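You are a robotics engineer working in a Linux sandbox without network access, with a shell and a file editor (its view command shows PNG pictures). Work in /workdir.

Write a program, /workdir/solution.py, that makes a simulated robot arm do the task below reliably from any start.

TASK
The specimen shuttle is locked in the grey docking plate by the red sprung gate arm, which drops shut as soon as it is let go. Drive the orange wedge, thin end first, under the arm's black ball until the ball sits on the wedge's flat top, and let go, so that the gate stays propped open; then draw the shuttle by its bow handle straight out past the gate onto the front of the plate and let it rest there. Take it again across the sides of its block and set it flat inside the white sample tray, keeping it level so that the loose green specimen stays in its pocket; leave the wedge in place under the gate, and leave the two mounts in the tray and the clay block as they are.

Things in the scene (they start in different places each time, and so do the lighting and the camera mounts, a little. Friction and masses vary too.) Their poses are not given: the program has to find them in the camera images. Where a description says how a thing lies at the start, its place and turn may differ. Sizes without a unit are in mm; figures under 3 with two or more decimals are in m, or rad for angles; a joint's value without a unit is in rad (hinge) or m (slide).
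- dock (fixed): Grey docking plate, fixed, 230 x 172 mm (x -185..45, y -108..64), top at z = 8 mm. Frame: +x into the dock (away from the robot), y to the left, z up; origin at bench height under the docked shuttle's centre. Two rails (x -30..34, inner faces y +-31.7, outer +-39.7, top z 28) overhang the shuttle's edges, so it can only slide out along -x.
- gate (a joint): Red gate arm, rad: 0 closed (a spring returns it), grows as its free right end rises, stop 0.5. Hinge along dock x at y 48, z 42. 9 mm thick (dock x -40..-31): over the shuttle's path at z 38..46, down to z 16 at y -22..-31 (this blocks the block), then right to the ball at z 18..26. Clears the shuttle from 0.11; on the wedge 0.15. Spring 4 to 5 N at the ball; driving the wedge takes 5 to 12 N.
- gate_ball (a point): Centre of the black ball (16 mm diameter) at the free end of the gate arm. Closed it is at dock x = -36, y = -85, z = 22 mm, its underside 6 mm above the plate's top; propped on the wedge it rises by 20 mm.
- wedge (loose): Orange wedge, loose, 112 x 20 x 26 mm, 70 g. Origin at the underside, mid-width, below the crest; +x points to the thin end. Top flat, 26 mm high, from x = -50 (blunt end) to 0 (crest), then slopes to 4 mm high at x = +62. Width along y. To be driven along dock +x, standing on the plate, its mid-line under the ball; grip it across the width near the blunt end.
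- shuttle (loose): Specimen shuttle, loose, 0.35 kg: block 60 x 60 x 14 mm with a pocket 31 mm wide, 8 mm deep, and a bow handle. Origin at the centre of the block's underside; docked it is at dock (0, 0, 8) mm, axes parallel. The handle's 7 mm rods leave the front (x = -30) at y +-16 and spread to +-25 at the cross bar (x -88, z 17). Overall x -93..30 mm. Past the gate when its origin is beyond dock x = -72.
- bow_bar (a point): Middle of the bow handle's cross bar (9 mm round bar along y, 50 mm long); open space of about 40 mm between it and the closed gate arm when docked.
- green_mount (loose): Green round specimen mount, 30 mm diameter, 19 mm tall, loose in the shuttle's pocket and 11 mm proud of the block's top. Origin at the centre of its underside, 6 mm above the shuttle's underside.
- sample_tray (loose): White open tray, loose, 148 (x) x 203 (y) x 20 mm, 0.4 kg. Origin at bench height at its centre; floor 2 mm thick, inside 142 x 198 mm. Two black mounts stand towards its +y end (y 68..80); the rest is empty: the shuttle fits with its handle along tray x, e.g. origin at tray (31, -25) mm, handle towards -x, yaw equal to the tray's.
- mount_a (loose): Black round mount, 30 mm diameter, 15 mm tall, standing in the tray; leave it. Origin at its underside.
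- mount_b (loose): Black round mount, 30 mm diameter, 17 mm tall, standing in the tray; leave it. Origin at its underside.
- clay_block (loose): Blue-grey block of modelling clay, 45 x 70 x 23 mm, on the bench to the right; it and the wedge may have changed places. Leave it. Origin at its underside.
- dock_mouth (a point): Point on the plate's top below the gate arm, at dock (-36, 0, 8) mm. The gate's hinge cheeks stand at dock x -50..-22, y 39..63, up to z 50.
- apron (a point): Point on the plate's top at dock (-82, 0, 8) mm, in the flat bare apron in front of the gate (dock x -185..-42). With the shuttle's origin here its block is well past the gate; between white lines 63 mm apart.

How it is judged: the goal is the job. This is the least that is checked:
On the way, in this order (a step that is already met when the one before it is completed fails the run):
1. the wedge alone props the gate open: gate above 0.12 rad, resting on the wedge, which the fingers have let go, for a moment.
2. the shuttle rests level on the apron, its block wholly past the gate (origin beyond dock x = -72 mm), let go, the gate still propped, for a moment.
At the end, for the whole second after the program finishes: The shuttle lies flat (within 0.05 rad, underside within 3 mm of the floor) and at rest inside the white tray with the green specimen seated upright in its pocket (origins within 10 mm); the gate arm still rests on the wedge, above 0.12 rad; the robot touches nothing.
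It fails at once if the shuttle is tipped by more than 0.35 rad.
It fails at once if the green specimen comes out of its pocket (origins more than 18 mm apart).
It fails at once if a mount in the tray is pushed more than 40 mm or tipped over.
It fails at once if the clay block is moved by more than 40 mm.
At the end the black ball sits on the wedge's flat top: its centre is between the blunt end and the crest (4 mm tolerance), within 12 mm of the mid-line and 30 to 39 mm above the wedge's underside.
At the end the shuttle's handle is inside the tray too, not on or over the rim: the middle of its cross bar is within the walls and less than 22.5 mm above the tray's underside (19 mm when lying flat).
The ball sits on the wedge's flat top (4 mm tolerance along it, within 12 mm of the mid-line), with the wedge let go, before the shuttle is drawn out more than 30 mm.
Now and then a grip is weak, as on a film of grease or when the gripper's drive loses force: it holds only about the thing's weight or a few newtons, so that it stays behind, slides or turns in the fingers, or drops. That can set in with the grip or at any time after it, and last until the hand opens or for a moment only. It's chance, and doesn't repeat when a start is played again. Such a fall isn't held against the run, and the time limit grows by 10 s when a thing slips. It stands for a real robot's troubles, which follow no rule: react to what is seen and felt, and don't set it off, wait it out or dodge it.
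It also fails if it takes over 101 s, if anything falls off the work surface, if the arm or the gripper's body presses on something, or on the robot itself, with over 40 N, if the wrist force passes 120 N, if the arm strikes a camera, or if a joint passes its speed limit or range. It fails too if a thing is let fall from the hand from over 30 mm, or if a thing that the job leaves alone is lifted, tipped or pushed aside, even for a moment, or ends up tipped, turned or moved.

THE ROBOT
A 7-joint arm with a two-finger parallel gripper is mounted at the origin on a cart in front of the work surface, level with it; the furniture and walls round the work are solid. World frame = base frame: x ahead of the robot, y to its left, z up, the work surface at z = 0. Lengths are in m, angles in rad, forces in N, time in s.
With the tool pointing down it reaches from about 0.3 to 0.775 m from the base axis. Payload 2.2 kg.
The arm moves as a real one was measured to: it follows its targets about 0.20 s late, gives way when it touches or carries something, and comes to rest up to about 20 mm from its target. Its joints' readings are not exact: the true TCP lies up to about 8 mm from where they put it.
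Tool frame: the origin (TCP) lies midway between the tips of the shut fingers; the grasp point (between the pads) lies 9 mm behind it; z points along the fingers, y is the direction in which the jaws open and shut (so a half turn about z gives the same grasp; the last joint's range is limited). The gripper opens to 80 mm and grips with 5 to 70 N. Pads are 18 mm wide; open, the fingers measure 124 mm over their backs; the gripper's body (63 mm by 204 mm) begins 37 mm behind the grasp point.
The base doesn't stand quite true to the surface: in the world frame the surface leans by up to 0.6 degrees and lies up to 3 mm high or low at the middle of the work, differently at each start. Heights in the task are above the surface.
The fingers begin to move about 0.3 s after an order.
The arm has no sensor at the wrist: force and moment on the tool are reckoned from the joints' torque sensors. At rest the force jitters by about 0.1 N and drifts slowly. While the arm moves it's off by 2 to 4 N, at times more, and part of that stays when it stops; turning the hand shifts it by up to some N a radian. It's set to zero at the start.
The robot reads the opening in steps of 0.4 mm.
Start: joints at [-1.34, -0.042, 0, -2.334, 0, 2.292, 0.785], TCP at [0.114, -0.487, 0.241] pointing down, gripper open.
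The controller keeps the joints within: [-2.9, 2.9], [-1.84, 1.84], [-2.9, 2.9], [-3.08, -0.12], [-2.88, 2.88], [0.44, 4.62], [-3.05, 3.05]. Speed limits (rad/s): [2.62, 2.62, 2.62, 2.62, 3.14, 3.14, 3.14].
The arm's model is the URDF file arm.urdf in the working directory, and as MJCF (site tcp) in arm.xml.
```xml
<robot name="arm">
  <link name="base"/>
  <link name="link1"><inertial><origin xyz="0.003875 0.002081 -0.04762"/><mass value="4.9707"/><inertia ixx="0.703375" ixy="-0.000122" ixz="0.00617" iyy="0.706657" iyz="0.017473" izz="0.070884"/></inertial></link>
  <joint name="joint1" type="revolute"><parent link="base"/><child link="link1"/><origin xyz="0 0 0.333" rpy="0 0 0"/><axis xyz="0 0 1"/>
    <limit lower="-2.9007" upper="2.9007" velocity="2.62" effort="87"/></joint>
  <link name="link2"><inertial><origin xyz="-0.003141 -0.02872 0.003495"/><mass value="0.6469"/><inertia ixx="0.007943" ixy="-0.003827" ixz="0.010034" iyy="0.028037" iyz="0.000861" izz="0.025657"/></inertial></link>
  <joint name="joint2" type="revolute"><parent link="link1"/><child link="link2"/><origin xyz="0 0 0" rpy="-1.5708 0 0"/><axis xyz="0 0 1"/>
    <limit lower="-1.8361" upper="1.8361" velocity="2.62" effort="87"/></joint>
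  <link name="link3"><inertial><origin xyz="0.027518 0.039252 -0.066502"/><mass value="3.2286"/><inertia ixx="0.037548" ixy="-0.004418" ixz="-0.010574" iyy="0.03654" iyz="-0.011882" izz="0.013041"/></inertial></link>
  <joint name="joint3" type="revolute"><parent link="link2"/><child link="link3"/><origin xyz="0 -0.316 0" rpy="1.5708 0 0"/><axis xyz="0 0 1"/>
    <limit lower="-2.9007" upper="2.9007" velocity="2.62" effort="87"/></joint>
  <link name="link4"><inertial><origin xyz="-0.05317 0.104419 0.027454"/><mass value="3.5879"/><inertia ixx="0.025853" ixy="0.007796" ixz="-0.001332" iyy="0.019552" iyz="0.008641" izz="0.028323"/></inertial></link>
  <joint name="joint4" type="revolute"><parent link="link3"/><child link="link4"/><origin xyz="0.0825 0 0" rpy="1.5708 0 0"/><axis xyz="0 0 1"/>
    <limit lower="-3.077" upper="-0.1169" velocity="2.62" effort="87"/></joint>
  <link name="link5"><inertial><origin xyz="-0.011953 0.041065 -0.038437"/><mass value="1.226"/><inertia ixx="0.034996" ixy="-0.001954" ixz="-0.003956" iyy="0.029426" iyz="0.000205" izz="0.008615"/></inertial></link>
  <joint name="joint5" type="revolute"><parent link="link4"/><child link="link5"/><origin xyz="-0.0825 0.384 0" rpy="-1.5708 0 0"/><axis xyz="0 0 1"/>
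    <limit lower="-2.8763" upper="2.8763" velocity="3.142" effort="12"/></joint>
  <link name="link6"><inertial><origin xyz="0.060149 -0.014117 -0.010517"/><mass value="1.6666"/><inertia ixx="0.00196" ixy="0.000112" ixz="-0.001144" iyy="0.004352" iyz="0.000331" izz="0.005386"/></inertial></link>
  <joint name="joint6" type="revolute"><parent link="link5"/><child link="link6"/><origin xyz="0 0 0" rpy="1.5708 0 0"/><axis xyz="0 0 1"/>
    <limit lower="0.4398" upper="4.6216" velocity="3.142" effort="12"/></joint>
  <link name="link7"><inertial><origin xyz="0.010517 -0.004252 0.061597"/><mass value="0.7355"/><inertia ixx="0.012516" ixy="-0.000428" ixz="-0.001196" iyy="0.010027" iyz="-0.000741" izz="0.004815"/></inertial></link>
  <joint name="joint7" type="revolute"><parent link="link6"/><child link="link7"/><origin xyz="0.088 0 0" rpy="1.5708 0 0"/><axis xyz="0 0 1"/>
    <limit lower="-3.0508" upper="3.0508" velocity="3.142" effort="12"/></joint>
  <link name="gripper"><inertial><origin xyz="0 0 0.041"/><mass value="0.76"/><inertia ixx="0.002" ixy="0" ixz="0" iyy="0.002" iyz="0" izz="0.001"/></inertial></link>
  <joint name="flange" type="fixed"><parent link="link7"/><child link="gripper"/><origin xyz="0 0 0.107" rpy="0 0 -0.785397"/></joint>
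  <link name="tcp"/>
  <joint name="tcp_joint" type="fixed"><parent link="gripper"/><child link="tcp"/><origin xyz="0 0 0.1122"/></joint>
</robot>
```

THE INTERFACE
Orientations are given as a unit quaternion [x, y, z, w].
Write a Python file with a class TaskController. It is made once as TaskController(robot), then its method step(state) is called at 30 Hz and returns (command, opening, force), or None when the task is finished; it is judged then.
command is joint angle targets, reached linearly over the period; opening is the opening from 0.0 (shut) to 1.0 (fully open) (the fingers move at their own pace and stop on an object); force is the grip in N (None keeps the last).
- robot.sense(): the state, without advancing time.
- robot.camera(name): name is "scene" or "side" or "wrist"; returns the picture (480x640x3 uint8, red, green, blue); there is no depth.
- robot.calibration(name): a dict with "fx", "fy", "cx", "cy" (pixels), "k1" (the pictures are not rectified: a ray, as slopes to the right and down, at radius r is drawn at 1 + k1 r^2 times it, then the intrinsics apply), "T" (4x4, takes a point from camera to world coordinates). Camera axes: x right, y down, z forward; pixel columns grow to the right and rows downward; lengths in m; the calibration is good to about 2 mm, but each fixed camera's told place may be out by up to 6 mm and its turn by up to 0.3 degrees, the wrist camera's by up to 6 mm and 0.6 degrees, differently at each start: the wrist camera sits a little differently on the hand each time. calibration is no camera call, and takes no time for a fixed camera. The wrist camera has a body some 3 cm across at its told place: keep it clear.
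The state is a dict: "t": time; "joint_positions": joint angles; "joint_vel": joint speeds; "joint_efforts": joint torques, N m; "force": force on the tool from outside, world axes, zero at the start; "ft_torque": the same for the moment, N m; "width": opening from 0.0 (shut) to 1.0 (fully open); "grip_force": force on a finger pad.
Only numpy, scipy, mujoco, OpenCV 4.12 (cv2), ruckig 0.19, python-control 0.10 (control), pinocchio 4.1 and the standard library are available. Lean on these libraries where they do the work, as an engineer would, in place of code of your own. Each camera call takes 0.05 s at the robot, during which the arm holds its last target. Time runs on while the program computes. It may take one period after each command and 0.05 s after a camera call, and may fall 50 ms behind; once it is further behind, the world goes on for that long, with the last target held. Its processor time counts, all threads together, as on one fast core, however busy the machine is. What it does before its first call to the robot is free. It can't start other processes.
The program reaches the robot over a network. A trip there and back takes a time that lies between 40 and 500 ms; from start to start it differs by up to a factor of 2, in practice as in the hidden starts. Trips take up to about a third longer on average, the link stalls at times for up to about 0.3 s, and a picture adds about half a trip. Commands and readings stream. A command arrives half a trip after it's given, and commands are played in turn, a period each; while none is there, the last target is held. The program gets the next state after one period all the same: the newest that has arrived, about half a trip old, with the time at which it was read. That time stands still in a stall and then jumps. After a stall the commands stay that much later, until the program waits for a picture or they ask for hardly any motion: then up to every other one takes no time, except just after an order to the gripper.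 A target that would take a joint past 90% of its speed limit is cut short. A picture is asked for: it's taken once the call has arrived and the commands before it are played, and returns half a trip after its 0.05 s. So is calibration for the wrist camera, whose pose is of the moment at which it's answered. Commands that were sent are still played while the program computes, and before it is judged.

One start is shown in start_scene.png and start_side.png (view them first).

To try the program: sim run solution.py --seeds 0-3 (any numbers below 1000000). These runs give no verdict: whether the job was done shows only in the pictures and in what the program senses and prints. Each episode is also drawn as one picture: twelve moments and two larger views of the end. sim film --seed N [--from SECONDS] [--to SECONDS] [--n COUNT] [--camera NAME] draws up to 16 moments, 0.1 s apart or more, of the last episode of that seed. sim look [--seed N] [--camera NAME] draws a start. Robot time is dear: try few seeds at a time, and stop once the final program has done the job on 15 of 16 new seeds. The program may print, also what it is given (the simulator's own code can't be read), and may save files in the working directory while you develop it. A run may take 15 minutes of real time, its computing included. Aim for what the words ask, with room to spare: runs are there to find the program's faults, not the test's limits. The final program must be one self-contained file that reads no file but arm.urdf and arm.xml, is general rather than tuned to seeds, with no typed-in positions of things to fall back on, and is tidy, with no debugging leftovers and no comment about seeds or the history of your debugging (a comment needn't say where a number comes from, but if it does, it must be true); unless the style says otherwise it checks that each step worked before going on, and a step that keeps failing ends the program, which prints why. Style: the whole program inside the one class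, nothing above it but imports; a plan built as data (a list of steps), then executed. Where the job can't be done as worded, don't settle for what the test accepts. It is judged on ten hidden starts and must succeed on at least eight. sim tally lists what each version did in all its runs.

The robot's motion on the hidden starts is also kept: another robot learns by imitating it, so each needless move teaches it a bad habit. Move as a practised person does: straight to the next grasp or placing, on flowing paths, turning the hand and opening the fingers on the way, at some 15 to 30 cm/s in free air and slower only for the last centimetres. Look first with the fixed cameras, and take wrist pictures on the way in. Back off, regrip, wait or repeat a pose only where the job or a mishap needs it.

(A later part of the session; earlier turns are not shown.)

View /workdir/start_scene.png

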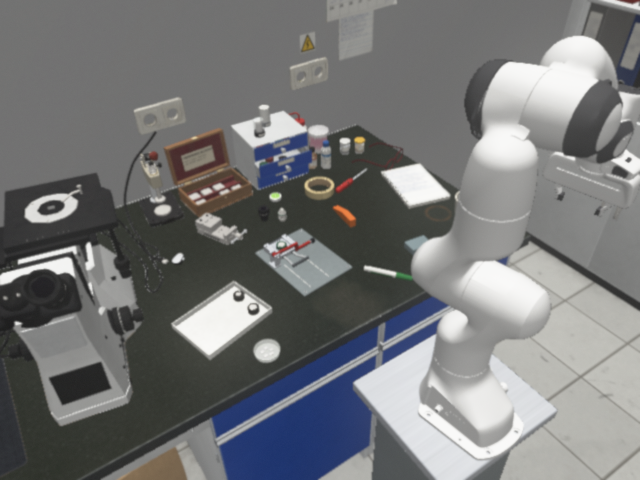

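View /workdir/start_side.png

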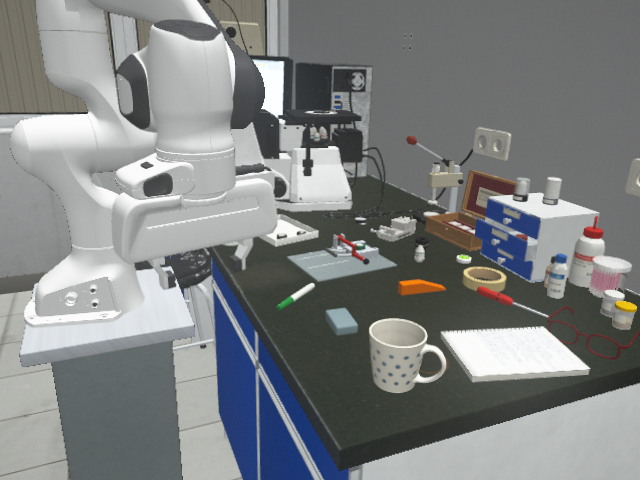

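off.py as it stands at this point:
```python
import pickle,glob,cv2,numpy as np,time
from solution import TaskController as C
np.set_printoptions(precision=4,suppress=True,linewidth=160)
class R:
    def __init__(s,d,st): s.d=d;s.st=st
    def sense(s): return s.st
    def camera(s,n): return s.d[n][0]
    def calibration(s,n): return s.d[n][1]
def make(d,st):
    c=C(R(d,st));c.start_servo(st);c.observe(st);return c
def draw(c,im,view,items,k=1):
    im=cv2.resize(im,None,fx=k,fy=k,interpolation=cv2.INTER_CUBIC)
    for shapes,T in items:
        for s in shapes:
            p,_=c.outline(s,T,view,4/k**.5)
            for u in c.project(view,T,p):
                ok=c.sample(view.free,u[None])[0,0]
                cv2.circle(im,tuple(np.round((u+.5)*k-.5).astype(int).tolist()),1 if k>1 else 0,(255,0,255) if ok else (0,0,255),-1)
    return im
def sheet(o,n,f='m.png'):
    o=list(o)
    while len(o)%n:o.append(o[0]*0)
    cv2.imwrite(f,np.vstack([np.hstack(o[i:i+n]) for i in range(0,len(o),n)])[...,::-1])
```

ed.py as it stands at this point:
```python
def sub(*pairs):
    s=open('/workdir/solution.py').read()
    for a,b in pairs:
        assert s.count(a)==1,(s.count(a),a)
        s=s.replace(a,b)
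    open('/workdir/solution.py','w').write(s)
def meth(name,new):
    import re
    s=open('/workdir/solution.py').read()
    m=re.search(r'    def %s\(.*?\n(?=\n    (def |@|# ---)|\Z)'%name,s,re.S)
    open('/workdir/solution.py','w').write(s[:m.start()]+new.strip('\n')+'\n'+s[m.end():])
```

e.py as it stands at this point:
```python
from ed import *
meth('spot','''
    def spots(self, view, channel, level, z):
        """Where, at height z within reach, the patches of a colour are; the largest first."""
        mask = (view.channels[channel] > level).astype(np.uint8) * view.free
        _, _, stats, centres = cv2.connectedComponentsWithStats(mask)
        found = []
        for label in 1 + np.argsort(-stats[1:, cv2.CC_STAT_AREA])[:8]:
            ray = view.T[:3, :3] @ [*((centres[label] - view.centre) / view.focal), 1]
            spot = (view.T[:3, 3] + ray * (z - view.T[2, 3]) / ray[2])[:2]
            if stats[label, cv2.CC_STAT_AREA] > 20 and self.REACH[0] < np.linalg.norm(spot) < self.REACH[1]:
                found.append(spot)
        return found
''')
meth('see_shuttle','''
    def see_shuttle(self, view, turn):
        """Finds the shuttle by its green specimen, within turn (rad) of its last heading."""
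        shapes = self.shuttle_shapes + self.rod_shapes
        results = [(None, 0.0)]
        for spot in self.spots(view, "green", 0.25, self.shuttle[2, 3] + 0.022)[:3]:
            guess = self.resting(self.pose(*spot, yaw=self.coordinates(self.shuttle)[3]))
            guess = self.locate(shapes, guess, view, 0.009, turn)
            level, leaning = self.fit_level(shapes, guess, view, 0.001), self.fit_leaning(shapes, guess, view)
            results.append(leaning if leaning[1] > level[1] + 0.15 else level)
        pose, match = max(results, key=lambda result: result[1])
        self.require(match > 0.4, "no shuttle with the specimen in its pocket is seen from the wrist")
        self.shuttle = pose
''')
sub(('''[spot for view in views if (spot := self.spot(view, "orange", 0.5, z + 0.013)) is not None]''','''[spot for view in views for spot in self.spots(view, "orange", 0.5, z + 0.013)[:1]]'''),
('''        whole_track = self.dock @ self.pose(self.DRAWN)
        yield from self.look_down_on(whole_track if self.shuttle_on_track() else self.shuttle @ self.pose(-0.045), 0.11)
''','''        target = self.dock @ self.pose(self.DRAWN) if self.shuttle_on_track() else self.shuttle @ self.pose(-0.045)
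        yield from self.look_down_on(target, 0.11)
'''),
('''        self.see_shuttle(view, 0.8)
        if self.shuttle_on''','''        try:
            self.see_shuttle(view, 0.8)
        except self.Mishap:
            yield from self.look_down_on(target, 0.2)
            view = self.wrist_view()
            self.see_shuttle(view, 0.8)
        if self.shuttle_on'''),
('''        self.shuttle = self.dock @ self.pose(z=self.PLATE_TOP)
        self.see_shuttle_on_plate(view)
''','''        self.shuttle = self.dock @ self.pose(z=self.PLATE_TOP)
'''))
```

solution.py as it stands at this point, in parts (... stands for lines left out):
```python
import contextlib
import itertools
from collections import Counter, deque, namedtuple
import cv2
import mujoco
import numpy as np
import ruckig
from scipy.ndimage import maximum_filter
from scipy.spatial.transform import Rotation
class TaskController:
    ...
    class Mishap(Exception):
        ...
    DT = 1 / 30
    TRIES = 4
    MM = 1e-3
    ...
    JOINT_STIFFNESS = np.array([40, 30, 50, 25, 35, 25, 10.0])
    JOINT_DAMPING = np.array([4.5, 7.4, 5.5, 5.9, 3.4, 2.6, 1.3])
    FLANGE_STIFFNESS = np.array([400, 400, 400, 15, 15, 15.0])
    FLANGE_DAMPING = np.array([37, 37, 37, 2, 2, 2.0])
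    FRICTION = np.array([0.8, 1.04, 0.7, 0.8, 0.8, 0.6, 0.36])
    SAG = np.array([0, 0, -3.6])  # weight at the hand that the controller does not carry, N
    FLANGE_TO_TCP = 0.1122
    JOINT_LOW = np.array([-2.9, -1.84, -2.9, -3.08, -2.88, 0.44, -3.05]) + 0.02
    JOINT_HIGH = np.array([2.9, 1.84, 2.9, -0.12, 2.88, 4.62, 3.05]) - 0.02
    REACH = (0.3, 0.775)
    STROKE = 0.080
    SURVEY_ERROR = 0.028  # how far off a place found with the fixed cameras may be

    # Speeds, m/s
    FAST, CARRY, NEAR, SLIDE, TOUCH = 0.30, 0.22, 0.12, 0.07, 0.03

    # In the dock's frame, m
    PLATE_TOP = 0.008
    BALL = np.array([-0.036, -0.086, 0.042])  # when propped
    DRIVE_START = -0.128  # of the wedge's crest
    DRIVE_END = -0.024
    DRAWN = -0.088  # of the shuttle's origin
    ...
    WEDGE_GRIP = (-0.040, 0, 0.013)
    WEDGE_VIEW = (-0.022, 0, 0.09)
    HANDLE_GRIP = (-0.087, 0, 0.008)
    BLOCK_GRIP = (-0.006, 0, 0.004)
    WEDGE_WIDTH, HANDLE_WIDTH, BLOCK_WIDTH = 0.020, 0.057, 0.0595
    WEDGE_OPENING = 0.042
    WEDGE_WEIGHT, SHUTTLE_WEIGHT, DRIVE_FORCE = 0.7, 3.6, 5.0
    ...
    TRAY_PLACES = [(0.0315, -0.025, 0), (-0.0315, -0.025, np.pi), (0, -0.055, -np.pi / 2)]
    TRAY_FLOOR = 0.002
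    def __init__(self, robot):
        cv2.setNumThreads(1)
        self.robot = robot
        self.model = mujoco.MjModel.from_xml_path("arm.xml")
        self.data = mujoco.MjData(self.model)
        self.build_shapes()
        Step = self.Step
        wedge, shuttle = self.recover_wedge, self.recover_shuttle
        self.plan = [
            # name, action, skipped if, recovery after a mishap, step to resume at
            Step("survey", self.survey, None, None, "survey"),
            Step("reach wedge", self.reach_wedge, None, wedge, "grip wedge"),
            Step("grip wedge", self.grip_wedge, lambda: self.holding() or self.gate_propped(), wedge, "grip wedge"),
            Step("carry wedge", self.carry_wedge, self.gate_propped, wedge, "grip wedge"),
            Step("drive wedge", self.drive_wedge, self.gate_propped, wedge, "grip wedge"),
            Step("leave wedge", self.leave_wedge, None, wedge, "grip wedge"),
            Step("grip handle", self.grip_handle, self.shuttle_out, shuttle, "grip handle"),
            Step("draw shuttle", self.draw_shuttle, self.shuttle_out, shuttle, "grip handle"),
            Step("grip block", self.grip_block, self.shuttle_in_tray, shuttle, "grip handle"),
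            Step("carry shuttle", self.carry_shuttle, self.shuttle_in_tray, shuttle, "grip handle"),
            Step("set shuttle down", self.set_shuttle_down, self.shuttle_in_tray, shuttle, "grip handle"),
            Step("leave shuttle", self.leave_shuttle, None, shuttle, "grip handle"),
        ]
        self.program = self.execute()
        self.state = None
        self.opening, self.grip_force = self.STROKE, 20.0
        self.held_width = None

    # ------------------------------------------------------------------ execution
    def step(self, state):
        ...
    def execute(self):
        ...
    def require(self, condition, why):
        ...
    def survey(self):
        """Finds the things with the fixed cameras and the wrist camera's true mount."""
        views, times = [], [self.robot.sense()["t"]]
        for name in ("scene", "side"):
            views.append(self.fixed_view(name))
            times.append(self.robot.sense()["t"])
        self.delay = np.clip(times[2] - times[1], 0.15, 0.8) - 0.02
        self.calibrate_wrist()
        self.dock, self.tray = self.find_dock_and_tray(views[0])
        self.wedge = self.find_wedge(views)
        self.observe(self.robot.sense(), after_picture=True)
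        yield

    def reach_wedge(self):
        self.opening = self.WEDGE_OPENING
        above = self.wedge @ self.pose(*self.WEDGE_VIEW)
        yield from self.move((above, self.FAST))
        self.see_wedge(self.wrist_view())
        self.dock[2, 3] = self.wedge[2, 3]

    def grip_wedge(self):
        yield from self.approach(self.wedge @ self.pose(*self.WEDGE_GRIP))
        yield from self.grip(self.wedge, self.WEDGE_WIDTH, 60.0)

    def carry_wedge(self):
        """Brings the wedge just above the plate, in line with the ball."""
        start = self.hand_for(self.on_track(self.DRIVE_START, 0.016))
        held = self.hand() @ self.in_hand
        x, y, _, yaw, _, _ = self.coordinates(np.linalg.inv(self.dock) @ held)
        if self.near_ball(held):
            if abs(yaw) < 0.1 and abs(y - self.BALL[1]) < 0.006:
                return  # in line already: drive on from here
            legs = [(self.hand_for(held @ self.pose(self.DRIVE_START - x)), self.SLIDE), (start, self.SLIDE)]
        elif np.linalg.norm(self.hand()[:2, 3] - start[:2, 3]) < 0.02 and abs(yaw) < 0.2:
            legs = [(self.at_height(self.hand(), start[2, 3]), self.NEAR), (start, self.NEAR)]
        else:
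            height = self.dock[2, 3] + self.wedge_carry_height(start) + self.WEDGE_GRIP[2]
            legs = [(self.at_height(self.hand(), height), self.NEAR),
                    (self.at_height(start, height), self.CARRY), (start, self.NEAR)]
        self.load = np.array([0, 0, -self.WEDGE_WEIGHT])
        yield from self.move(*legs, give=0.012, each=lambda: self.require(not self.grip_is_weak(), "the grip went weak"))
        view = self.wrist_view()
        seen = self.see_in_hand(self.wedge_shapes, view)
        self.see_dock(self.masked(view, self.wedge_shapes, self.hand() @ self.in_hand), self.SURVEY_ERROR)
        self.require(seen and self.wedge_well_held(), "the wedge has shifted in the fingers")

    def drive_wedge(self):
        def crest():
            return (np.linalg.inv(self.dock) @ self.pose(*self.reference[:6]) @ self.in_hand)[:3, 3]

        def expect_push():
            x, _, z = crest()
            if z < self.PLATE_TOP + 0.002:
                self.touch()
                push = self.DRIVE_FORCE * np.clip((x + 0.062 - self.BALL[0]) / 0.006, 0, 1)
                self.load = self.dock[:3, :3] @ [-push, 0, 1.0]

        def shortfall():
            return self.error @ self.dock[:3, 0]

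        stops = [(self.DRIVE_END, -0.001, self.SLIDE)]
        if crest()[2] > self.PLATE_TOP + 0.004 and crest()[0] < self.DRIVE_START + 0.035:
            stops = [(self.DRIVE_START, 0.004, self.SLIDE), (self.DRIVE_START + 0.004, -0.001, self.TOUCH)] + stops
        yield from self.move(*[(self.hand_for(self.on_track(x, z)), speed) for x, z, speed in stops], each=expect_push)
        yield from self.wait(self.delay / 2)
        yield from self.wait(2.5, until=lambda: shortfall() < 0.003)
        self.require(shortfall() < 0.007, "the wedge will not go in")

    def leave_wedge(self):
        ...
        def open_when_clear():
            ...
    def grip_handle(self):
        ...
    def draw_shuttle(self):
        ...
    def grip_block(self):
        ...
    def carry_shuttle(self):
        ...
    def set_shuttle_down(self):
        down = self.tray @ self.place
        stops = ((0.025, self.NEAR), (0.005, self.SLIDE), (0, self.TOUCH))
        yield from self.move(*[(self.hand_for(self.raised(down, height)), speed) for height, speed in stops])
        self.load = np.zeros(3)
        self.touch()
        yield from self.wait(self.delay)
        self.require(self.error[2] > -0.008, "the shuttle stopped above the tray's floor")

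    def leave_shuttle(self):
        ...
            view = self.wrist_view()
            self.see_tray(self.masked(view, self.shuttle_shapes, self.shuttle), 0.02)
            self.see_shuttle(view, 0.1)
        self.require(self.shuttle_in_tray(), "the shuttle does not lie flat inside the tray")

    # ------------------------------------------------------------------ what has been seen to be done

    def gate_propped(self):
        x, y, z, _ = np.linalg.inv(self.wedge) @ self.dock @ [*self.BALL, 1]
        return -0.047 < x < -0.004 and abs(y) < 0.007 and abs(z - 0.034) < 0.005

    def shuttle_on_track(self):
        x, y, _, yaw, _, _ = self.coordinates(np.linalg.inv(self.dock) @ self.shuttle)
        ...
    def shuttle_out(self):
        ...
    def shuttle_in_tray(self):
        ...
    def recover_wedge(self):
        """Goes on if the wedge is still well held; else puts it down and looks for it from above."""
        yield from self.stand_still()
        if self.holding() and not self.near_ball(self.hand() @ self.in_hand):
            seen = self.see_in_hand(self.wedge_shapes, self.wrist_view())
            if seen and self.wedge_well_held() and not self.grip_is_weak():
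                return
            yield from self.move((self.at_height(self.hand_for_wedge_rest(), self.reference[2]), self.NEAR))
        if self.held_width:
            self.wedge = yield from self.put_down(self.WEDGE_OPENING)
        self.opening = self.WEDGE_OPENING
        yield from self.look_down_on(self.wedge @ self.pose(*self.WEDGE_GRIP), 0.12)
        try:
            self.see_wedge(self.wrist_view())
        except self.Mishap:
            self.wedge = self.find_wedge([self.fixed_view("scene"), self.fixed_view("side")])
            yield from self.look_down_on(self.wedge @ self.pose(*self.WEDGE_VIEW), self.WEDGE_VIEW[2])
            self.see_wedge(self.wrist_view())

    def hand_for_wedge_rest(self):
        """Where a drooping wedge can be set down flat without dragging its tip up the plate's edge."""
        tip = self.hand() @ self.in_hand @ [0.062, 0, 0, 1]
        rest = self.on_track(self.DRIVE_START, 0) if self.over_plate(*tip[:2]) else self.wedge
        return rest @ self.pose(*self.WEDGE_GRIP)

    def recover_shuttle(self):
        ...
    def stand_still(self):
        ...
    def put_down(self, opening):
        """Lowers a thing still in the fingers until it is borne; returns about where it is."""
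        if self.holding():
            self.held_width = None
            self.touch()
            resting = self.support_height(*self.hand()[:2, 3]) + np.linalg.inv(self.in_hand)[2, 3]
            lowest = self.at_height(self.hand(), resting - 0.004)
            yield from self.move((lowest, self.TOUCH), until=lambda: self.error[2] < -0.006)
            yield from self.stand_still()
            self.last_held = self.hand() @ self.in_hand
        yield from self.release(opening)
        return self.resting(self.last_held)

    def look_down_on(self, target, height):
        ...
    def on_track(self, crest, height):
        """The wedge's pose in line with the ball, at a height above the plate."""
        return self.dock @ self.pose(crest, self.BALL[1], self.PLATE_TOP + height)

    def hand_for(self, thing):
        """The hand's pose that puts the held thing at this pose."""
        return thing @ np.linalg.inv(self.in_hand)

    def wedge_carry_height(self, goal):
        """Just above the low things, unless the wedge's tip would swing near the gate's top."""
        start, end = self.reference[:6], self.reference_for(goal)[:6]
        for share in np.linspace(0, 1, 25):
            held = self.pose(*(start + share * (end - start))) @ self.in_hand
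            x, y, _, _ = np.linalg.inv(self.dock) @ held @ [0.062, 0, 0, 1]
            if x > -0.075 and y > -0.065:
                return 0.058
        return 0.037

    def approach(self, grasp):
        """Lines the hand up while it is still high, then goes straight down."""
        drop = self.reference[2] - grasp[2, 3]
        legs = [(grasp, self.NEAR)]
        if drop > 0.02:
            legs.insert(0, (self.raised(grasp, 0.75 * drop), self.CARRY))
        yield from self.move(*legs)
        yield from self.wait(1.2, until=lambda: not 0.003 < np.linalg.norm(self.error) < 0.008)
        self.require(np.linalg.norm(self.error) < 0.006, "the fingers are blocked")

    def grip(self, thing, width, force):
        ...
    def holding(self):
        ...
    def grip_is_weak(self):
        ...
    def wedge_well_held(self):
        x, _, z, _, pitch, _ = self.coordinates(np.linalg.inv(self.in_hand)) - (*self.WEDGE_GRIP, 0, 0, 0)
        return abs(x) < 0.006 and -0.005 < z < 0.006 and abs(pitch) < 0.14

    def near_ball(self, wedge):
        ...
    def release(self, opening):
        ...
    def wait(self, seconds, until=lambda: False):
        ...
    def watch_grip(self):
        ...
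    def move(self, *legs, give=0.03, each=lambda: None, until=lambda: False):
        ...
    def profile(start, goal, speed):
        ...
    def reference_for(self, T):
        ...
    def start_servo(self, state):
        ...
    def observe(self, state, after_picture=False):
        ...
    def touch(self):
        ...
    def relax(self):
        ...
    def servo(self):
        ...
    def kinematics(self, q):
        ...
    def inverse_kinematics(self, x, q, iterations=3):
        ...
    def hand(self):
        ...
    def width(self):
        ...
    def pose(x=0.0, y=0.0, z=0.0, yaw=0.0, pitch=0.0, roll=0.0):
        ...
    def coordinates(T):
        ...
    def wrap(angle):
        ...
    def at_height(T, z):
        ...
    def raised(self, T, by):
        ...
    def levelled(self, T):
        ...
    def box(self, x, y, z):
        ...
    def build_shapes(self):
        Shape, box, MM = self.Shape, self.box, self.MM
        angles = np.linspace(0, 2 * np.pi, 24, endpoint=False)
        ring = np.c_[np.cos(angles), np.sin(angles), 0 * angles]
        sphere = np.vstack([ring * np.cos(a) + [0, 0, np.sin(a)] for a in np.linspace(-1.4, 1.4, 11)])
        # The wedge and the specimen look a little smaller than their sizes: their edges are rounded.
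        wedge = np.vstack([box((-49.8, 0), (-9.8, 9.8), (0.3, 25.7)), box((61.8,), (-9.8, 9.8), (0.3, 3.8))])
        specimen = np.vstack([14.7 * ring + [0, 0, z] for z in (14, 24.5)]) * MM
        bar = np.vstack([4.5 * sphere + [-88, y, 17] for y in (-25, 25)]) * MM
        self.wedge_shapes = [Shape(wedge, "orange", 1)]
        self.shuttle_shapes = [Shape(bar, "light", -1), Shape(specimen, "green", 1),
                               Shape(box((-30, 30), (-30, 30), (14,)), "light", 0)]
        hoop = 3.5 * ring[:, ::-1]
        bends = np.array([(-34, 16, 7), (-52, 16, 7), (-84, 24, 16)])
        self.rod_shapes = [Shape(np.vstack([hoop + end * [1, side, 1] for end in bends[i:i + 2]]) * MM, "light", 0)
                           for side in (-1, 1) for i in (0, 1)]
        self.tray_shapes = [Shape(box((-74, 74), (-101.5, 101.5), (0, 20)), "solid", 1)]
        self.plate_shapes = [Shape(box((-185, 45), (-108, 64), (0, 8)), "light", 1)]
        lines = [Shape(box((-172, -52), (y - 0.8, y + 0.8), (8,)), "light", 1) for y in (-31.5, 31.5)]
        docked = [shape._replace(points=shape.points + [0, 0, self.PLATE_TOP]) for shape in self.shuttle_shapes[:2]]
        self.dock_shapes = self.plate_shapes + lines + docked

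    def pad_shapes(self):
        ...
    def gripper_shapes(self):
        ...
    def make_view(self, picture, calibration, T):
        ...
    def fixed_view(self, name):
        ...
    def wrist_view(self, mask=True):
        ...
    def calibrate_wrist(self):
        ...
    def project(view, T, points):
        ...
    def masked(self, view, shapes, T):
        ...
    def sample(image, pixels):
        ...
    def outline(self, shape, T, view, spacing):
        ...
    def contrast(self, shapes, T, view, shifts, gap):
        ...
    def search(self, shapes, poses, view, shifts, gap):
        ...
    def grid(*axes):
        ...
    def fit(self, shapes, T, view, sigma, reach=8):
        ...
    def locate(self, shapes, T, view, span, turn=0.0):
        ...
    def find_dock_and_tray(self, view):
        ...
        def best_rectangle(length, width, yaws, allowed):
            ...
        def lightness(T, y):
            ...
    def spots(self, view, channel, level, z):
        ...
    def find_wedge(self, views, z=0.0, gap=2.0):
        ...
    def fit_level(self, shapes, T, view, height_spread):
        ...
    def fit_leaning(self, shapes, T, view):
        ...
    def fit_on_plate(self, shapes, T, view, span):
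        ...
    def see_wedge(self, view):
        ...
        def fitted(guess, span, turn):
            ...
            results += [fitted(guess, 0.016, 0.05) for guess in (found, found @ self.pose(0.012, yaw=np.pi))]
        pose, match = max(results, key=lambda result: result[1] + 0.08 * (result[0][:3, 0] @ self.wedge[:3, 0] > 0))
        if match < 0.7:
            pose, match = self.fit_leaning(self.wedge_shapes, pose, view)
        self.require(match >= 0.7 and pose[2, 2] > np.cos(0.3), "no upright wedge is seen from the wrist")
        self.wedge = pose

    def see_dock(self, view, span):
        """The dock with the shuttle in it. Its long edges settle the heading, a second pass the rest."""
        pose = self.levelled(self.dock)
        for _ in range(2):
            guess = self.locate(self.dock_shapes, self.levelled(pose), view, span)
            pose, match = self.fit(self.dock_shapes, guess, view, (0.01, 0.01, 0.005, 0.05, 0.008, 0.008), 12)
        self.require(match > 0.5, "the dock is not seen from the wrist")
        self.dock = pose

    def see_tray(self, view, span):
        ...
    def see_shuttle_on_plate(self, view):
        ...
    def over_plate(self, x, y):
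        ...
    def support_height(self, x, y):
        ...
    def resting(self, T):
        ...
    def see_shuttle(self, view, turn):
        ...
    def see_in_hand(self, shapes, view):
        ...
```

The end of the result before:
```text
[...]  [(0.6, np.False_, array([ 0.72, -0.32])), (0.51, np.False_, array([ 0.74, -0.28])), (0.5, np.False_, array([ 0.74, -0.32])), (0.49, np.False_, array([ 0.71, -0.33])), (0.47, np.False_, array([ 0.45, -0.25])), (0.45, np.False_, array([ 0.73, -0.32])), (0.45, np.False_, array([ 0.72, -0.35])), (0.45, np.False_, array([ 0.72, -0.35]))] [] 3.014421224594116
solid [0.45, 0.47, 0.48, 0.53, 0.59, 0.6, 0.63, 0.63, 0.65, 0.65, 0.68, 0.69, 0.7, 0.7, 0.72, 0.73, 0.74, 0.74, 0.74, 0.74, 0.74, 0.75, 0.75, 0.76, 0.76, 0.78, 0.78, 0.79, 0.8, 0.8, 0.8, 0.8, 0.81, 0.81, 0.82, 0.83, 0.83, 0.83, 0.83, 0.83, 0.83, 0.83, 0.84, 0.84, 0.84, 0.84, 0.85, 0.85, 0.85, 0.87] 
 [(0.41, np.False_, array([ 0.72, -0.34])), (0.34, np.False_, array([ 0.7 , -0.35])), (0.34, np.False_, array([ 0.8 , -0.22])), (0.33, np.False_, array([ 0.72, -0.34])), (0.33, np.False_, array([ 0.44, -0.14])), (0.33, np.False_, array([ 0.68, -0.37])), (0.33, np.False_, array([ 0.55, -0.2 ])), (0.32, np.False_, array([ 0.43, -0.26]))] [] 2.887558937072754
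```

```bash
cd /workdir && cat > t16.py <<'E'
from off import *
ang=np.linspace(0,2*np.pi,24,endpoint=False);ring=np.c_[np.cos(ang),np.sin(ang),0*ang]
c=C(None)
log,pics,cal,mount=pickle.load(open('data/r1799222057.410.pkl','rb'))
sh=[c.Shape(np.vstack([ring*.035+[0,0,.003],ring*.044+[0,0,.095]]),'solid',1)]
R=[]
for f in sorted(glob.glob('looks/*.png')):
    im=cv2.imread(f)[...,::-1].copy();v=c.make_view(im,cal['side'],np.array(cal['side']['T']))
    T=c.locate(sh,c.pose(.45,-.35),v,.18);T=c.locate(sh,T,v,.02)
    T,m=c.fit(sh,T,v,(.01,.01,1e-4,1e-4,1e-4,1e-4),5);R.append((m,draw(c,im,v,[(sh,T)],2)[560:860,600:1000]))
R.sort(key=lambda r:r[0]);print([round(r[0],2) for r in R[:12]]);sheet([r[1] for r in R[:12]],4)
for f in sorted(glob.glob('data/f*')+glob.glob('old/f/f*')):
    d=pickle.load(open(f,'rb'));c=make(d,d['st']);v=c.fixed_view('side')
    T=c.locate(sh,c.pose(.45,-.35),v,.18);T=c.locate(sh,T,v,.02)
    T,m=c.fit(sh,T,v,(.01,.01,1e-4,1e-4,1e-4,1e-4),5);print(T[:2,3],round(m,2),end='; ')
E
python t16.py
```

View /workdir/m.png

```text
[np.float64(0.45), np.float64(0.46), np.float64(0.46), np.float64(0.47), np.float64(0.47), np.float64(0.49), np.float64(0.52), np.float64(0.56), np.float64(0.6), np.float64(0.6), np.float64(0.63), np.float64(0.63)]
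[ 0.4197 -0.4671] 0.81; [ 0.4236 -0.4643] 0.76; [ 0.4205 -0.468 ] 0.78; [ 0.4236 -0.4626] 0.81; [ 0.4198 -0.4728] 0.8; [ 0.4243 -0.4596] 0.65; [ 0.4204 -0.4666] 0.81; [ 0.4168 -0.4749] 0.84; [ 0.4214 -0.4658] 0.85; [ 0.4268 -0.4579] 0.83; [ 0.4145 -0.4725] 0.91; [ 0.4238 -0.4721] 0.74; [ 0.4219 -0.4742] 0.83; [ 0.4163 -0.479 ] 0.87; [ 0.4203 -0.4692] 0.76; [ 0.4157 -0.4736] 0.85; [ 0.4285 -0.4582] 0.77; [ 0.4164 -0.4741] 0.8; [ 0.4219 -0.4699] 0.85; [ 0.4156 -0.4697] 0.83; [ 0.4219 -0.4733] 0.82; [ 0.416 -0.468] 0.87; [ 0.4207 -0.4614] 0.87; [ 0.4242 -0.4648] 0.83;
```

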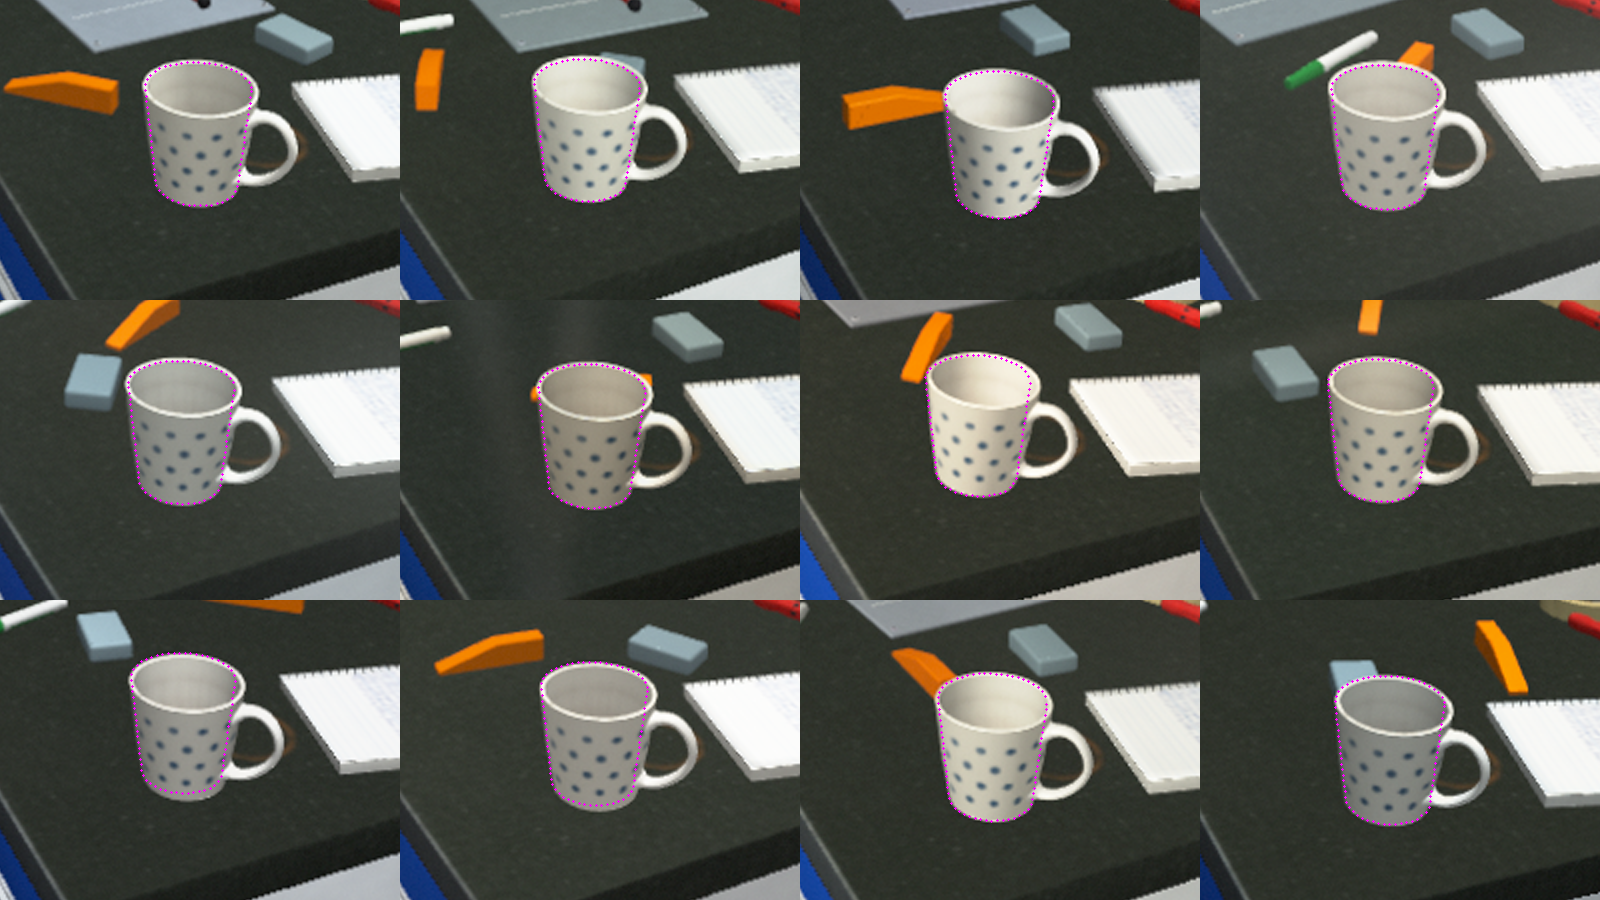

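```bash
cd /workdir && cat > e.py <<'E'
from ed import *
sub(('''    STROKE = 0.080
''','''    STROKE = 0.080
    BODY = np.array([0.063, 0.204])  # the gripper's body, seen from above
    MUG_RADIUS, MUG_HEIGHT = 0.044, 0.095  # the one tall thing near the wedge; measured in the side picture
'''),
('''            Step("drive wedge",''','''            Step("regrip wedge", self.regrip_wedge, self.taken_by_blunt_end, wedge, "grip wedge"),
            Step("drive wedge",'''),
('''        self.held_width = None

    # ---''','''        self.held_width = self.mug = None

    # ---'''),
('''        self.wedge = self.find_wedge(views)
''','''        self.wedge = self.find_wedge(views)
        self.see_mug(views[1], self.wedge, 0.18)
'''),
('''        self.see_wedge(self.wrist_view())
        self.dock[2, 3] = self.wedge[2, 3]
''','''        view = self.wrist_view()
        self.see_wedge(view)
        self.dock[2, 3] = self.wedge[2, 3]
        if self.room_beside_mug(above) < 0.05:
            self.see_mug(view, self.resting(self.mug), 0.02)
'''),
('''        yield from self.approach(self.wedge @ self.pose(*self.WEDGE_GRIP))
''','''        x, y, z = self.roomy_wedge_grip()
        self.taken_at = x, 0, z
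        self.opening = min(self.WEDGE_OPENING + 2 * abs(y), self.STROKE)
        yield from self.approach(self.wedge @ self.pose(x, y, z))
'''),
("self.wedge_carry_height(start) + self.WEDGE_GRIP[2]","self.wedge_carry_height(start) + self.taken_at[2]"),
('''        yield from self.move(*legs, give=0.012, each=lambda: self.require(not self.grip_is_weak(), "the grip went weak"))
''','''        yield from self.move(*legs, give=0.012,
                             each=lambda: self.require(not self.grip_is_weak(), "the grip went weak"))
'''),
('''    def drive_wedge(self):''','''    def regrip_wedge(self):
        """Stands the wedge on the plate and moves the fingers back along it to the blunt end."""
        yield from self.lower(self.on_track(self.DRIVE_START, 0))
        yield from self.release(self.WEDGE_OPENING)
        self.wedge = self.hand() @ self.in_hand
        yield from self.grip_wedge()

    def drive_wedge(self):'''),
('''        down = self.tray @ self.place
        stops = ((0.025, self.NEAR), (0.005, self.SLIDE), (0, self.TOUCH))
        yield from self.move(*[(self.hand_for(self.raised(down, height)), speed) for height, speed in stops])
        self.load = np.zeros(3)
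        self.touch()
        yield from self.wait(self.delay)
        self.require(self.error[2] > -0.008, "the shuttle stopped above the tray's floor")
''','''        down = self.tray @ self.place
        yield from self.lower(down, (self.hand_for(self.raised(down, 0.025)), self.NEAR))
'''),
('''    def gate_propped(self):''','''    def taken_by_blunt_end(self):
        return self.taken_at[0] < self.WEDGE_GRIP[0] + 0.006

    def gate_propped(self):'''),
("return rest @ self.pose(*self.WEDGE_GRIP)","return rest @ self.pose(*self.taken_at)"),
("- (*self.WEDGE_GRIP, 0, 0, 0)","- (*self.taken_at, 0, 0, 0)"),
('''    def approach(self, grasp):''','''    def lower(self, place, *legs):
        """After any other legs, sets the held thing gently on its place."""
        above = self.hand_for(self.raised(place, 0.005))
        yield from self.move(*legs, (above, self.SLIDE), (self.hand_for(place), self.TOUCH))
        self.load = np.zeros(3)
        self.touch()
        yield from self.wait(self.delay)
        self.require(self.error[2] > -0.008, "it stopped above its place")

    def approach(self, grasp):'''),
('''        self.tray_shapes =''','''        mug = np.vstack([0.035 * ring + [0, 0, 0.003], self.MUG_RADIUS * ring + [0, 0, self.MUG_HEIGHT]])
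        self.mug_shapes = [Shape(mug, "solid", 1)]
        self.tray_shapes ='''),
('''    def see_dock(self, view, span):''','''    def see_mug(self, view, near, span):
        """Notes where the mug is, if it stands within span of a place."""
        guess = self.locate(self.mug_shapes, self.locate(self.mug_shapes, near, view, span), view, span / 8)
        pose, match = self.fit(self.mug_shapes, guess, view, (0.01, 0.01, 1e-4, 1e-4, 1e-4, 1e-4), 5)
        if match > 0.55:
            self.mug = pose

    def see_dock(self, view, span):'''))
meth('wedge_carry_height','''
    def room_beside_mug(self, hand):
        """The gap between the mug and the gripper's body, seen from above."""
        if self.mug is None:
            return np.inf
        offset = (np.linalg.inv(hand) @ self.mug)[:2, 3]
        return np.linalg.norm(np.maximum(abs(offset) - self.BODY / 2, 0)) - self.MUG_RADIUS

    def roomy_wedge_grip(self):
        """The blunt end if there is room. Else a little to one side, so that the closing fingers
        draw the wedge away from the mug, or further along the wedge, which calls for a regrip."""
        blunt_end, _, height = self.WEDGE_GRIP

        def cost(grip):
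            x, y, _ = grip
            shortage = max(0.005 - self.room_beside_mug(self.wedge @ self.pose(x, y)), 0)
            return 20 * shortage + abs(y) + 0.3 * (x - blunt_end) + 0.01 * (x > blunt_end + 0.006)

        x, y, _ = min(self.grid(np.linspace(blunt_end, 0.04, 17), np.linspace(-0.024, 0.024, 13), [0]), key=cost)
        return x, y, np.interp(x, (0, 0.03), (height, 0.005))

    def wedge_carry_height(self, goal):
        """Just above the low things, unless the tip would swing near the gate's top or the hand near the mug."""
        start, end = self.reference[:6], self.reference_for(goal)[:6]
        for share in np.linspace(0, 1, 25):
            hand = self.pose(*(start + share * (end - start)))
            x, y, _, _ = np.linalg.inv(self.dock) @ hand @ self.in_hand @ [0.062, 0, 0, 1]
            if x > -0.075 and y > -0.065 or self.room_beside_mug(hand) < 0.01:
                return 0.058
        return 0.037
''')
sub(('''        self.held_width = self.mug = None
''','''        self.held_width = self.mug = None
        self.taken_at = self.WEDGE_GRIP
'''))
E
python e.py; cat > t17.py <<'E'
from off import *
for f in sorted(glob.glob('data/f*')+glob.glob('old/f/f*')):
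    d=pickle.load(open(f,'rb'));c=make(d,d['st']);t=time.time();next(c.survey());t1=time.time()
    g=c.roomy_wedge_grip();print(c.coordinates(c.wedge)[[0,1,3]],None if c.mug is None else c.mug[:2,3],np.round(g,3),round(c.room_beside_mug(c.wedge@c.pose(*c.WEDGE_GRIP)),3),round(c.room_beside_mug(c.wedge@c.pose(*g)),3),round(t1-t,2),round(time.time()-t1,3))
o=[]
for f in('data/r1799222773.618.pkl','data/r1799222416.640.pkl'):
    log,pics,cal,mount=pickle.load(open(f,'rb'));c=C(None)
    n,im,st,fits=pics[3];c.state=st;v=c.masked(c.make_view(im,cal[n],fits[0][4]),c.gripper_shapes(),c.hand())
    for dx,dy in((0,0),(.012,.012),(-.012,-.012)):
        fit=C.fit;c.fit=lambda *a:(r:=fit(c,*a),print(r[0][:3,3],r[1]))[0]
        c.see_mug(v,c.pose(.42+dx,-.47+dy,fits[0][3][0][2,3]),.02)
    if c.mug is not None:o.append(draw(c,im,v,[(c.mug_shapes,c.mug)],2))
sheet(o,2)
E
python t17.py
```

```text
[ 0.4706 -0.3573  0.5006] [ 0.4199 -0.4669] [-0.015  0.     0.013] -0.018 0.007 0.36 0.006
[ 0.521  -0.4251  1.6013] [ 0.4237 -0.4642] [ 0.04  -0.024  0.005] -0.044 0.005 0.33 0.006
[ 0.4968 -0.3805 -1.6948] [ 0.4208 -0.4677] [-0.04   0.     0.013] 0.06 0.06 0.37 0.008
[ 0.4807 -0.3901 -1.1158] [ 0.4234 -0.4626] [-0.04   0.     0.013] 0.004 0.004 0.37 0.006
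[ 0.5034 -0.3467  0.6457] [ 0.4202 -0.4724] [-0.04   0.     0.013] 0.027 0.027 0.35 0.009
[ 0.5031 -0.3456 -1.0886] [ 0.4244 -0.4589] [-0.04   0.     0.013] 0.031 0.031 0.37 0.007
[ 0.4872 -0.3565  2.833 ] [ 0.42   -0.4664] [-0.04  -0.008  0.013] 0.001 0.006 0.36 0.006
[ 0.5131 -0.3421 -2.5654] [ 0.4166 -0.4748] [-0.04   0.     0.013] 0.118 0.118 0.35 0.007
[ 0.362  -0.3537  0.9884] [ 0.4214 -0.4654] [0.02  0.    0.008] -0.035 0.006 0.39 0.007
[ 0.4482 -0.3226  2.6171] [ 0.4268 -0.4578] [-0.04  -0.024  0.013] -0.018 0.006 0.36 0.006
[ 0.3653 -0.3722  0.4962] [ 0.414  -0.4732] [0.04  0.024 0.005] -0.033 -0.007 0.41 0.008
[ 0.3722 -0.2639  1.085 ] None [-0.04   0.     0.013] inf inf 0.38 0.004
[ 0.5231 -0.2365 -1.4164] None [-0.04   0.     0.013] inf inf 0.37 0.005
[ 0.4893 -0.238   2.5914] None [-0.04   0.     0.013] inf inf 0.37 0.004
[ 0.6585 -0.1903  0.2988] None [-0.04   0.     0.013] inf inf 0.34 0.004
[ 0.55   -0.2141 -0.351 ] None [-0.04   0.     0.013] inf inf 0.33 0.004
[ 0.5211 -0.2134  2.4333] None [-0.04   0.     0.013] inf inf 0.32 0.004
[ 0.5209 -0.2036 -0.4051] None [-0.04   0.     0.013] inf inf 0.33 0.004
[ 0.4143 -0.3436 -2.0445] [ 0.422  -0.4701] [-0.04   0.     0.013] 0.073 0.073 0.36 0.007
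[ 0.5232 -0.2867  2.2933] [ 0.4153 -0.4702] [-0.04   0.     0.013] 0.056 0.056 0.33 0.006
[ 0.4982 -0.1891 -2.2294] None [-0.04   0.     0.013] inf inf 0.32 0.004
[ 0.6307 -0.2531 -1.0963] None [-0.04   0.     0.013] inf inf 0.32 0.005
[ 0.5167 -0.3035 -1.7604] [ 0.4208 -0.4613] [-0.04   0.     0.013] 0.138 0.138 0.33 0.007
[ 0.4225 -0.2977  2.798 ] [ 0.4242 -0.4645] [-0.04   0.     0.013] 0.01 0.01 0.34 0.006
[ 0.4223 -0.4773  0.0002] 0.6395348837209303
[ 0.4223 -0.4773  0.0002] 0.6395348837209303
[ 0.4223 -0.4773  0.0002] 0.6511627906976745
[ 0.4214 -0.478   0.005 ] 0.8787878787878788
[ 0.4214 -0.478   0.005 ] 0.8787878787878788
[ 0.4214 -0.478   0.005 ] 0.8787878787878788
```

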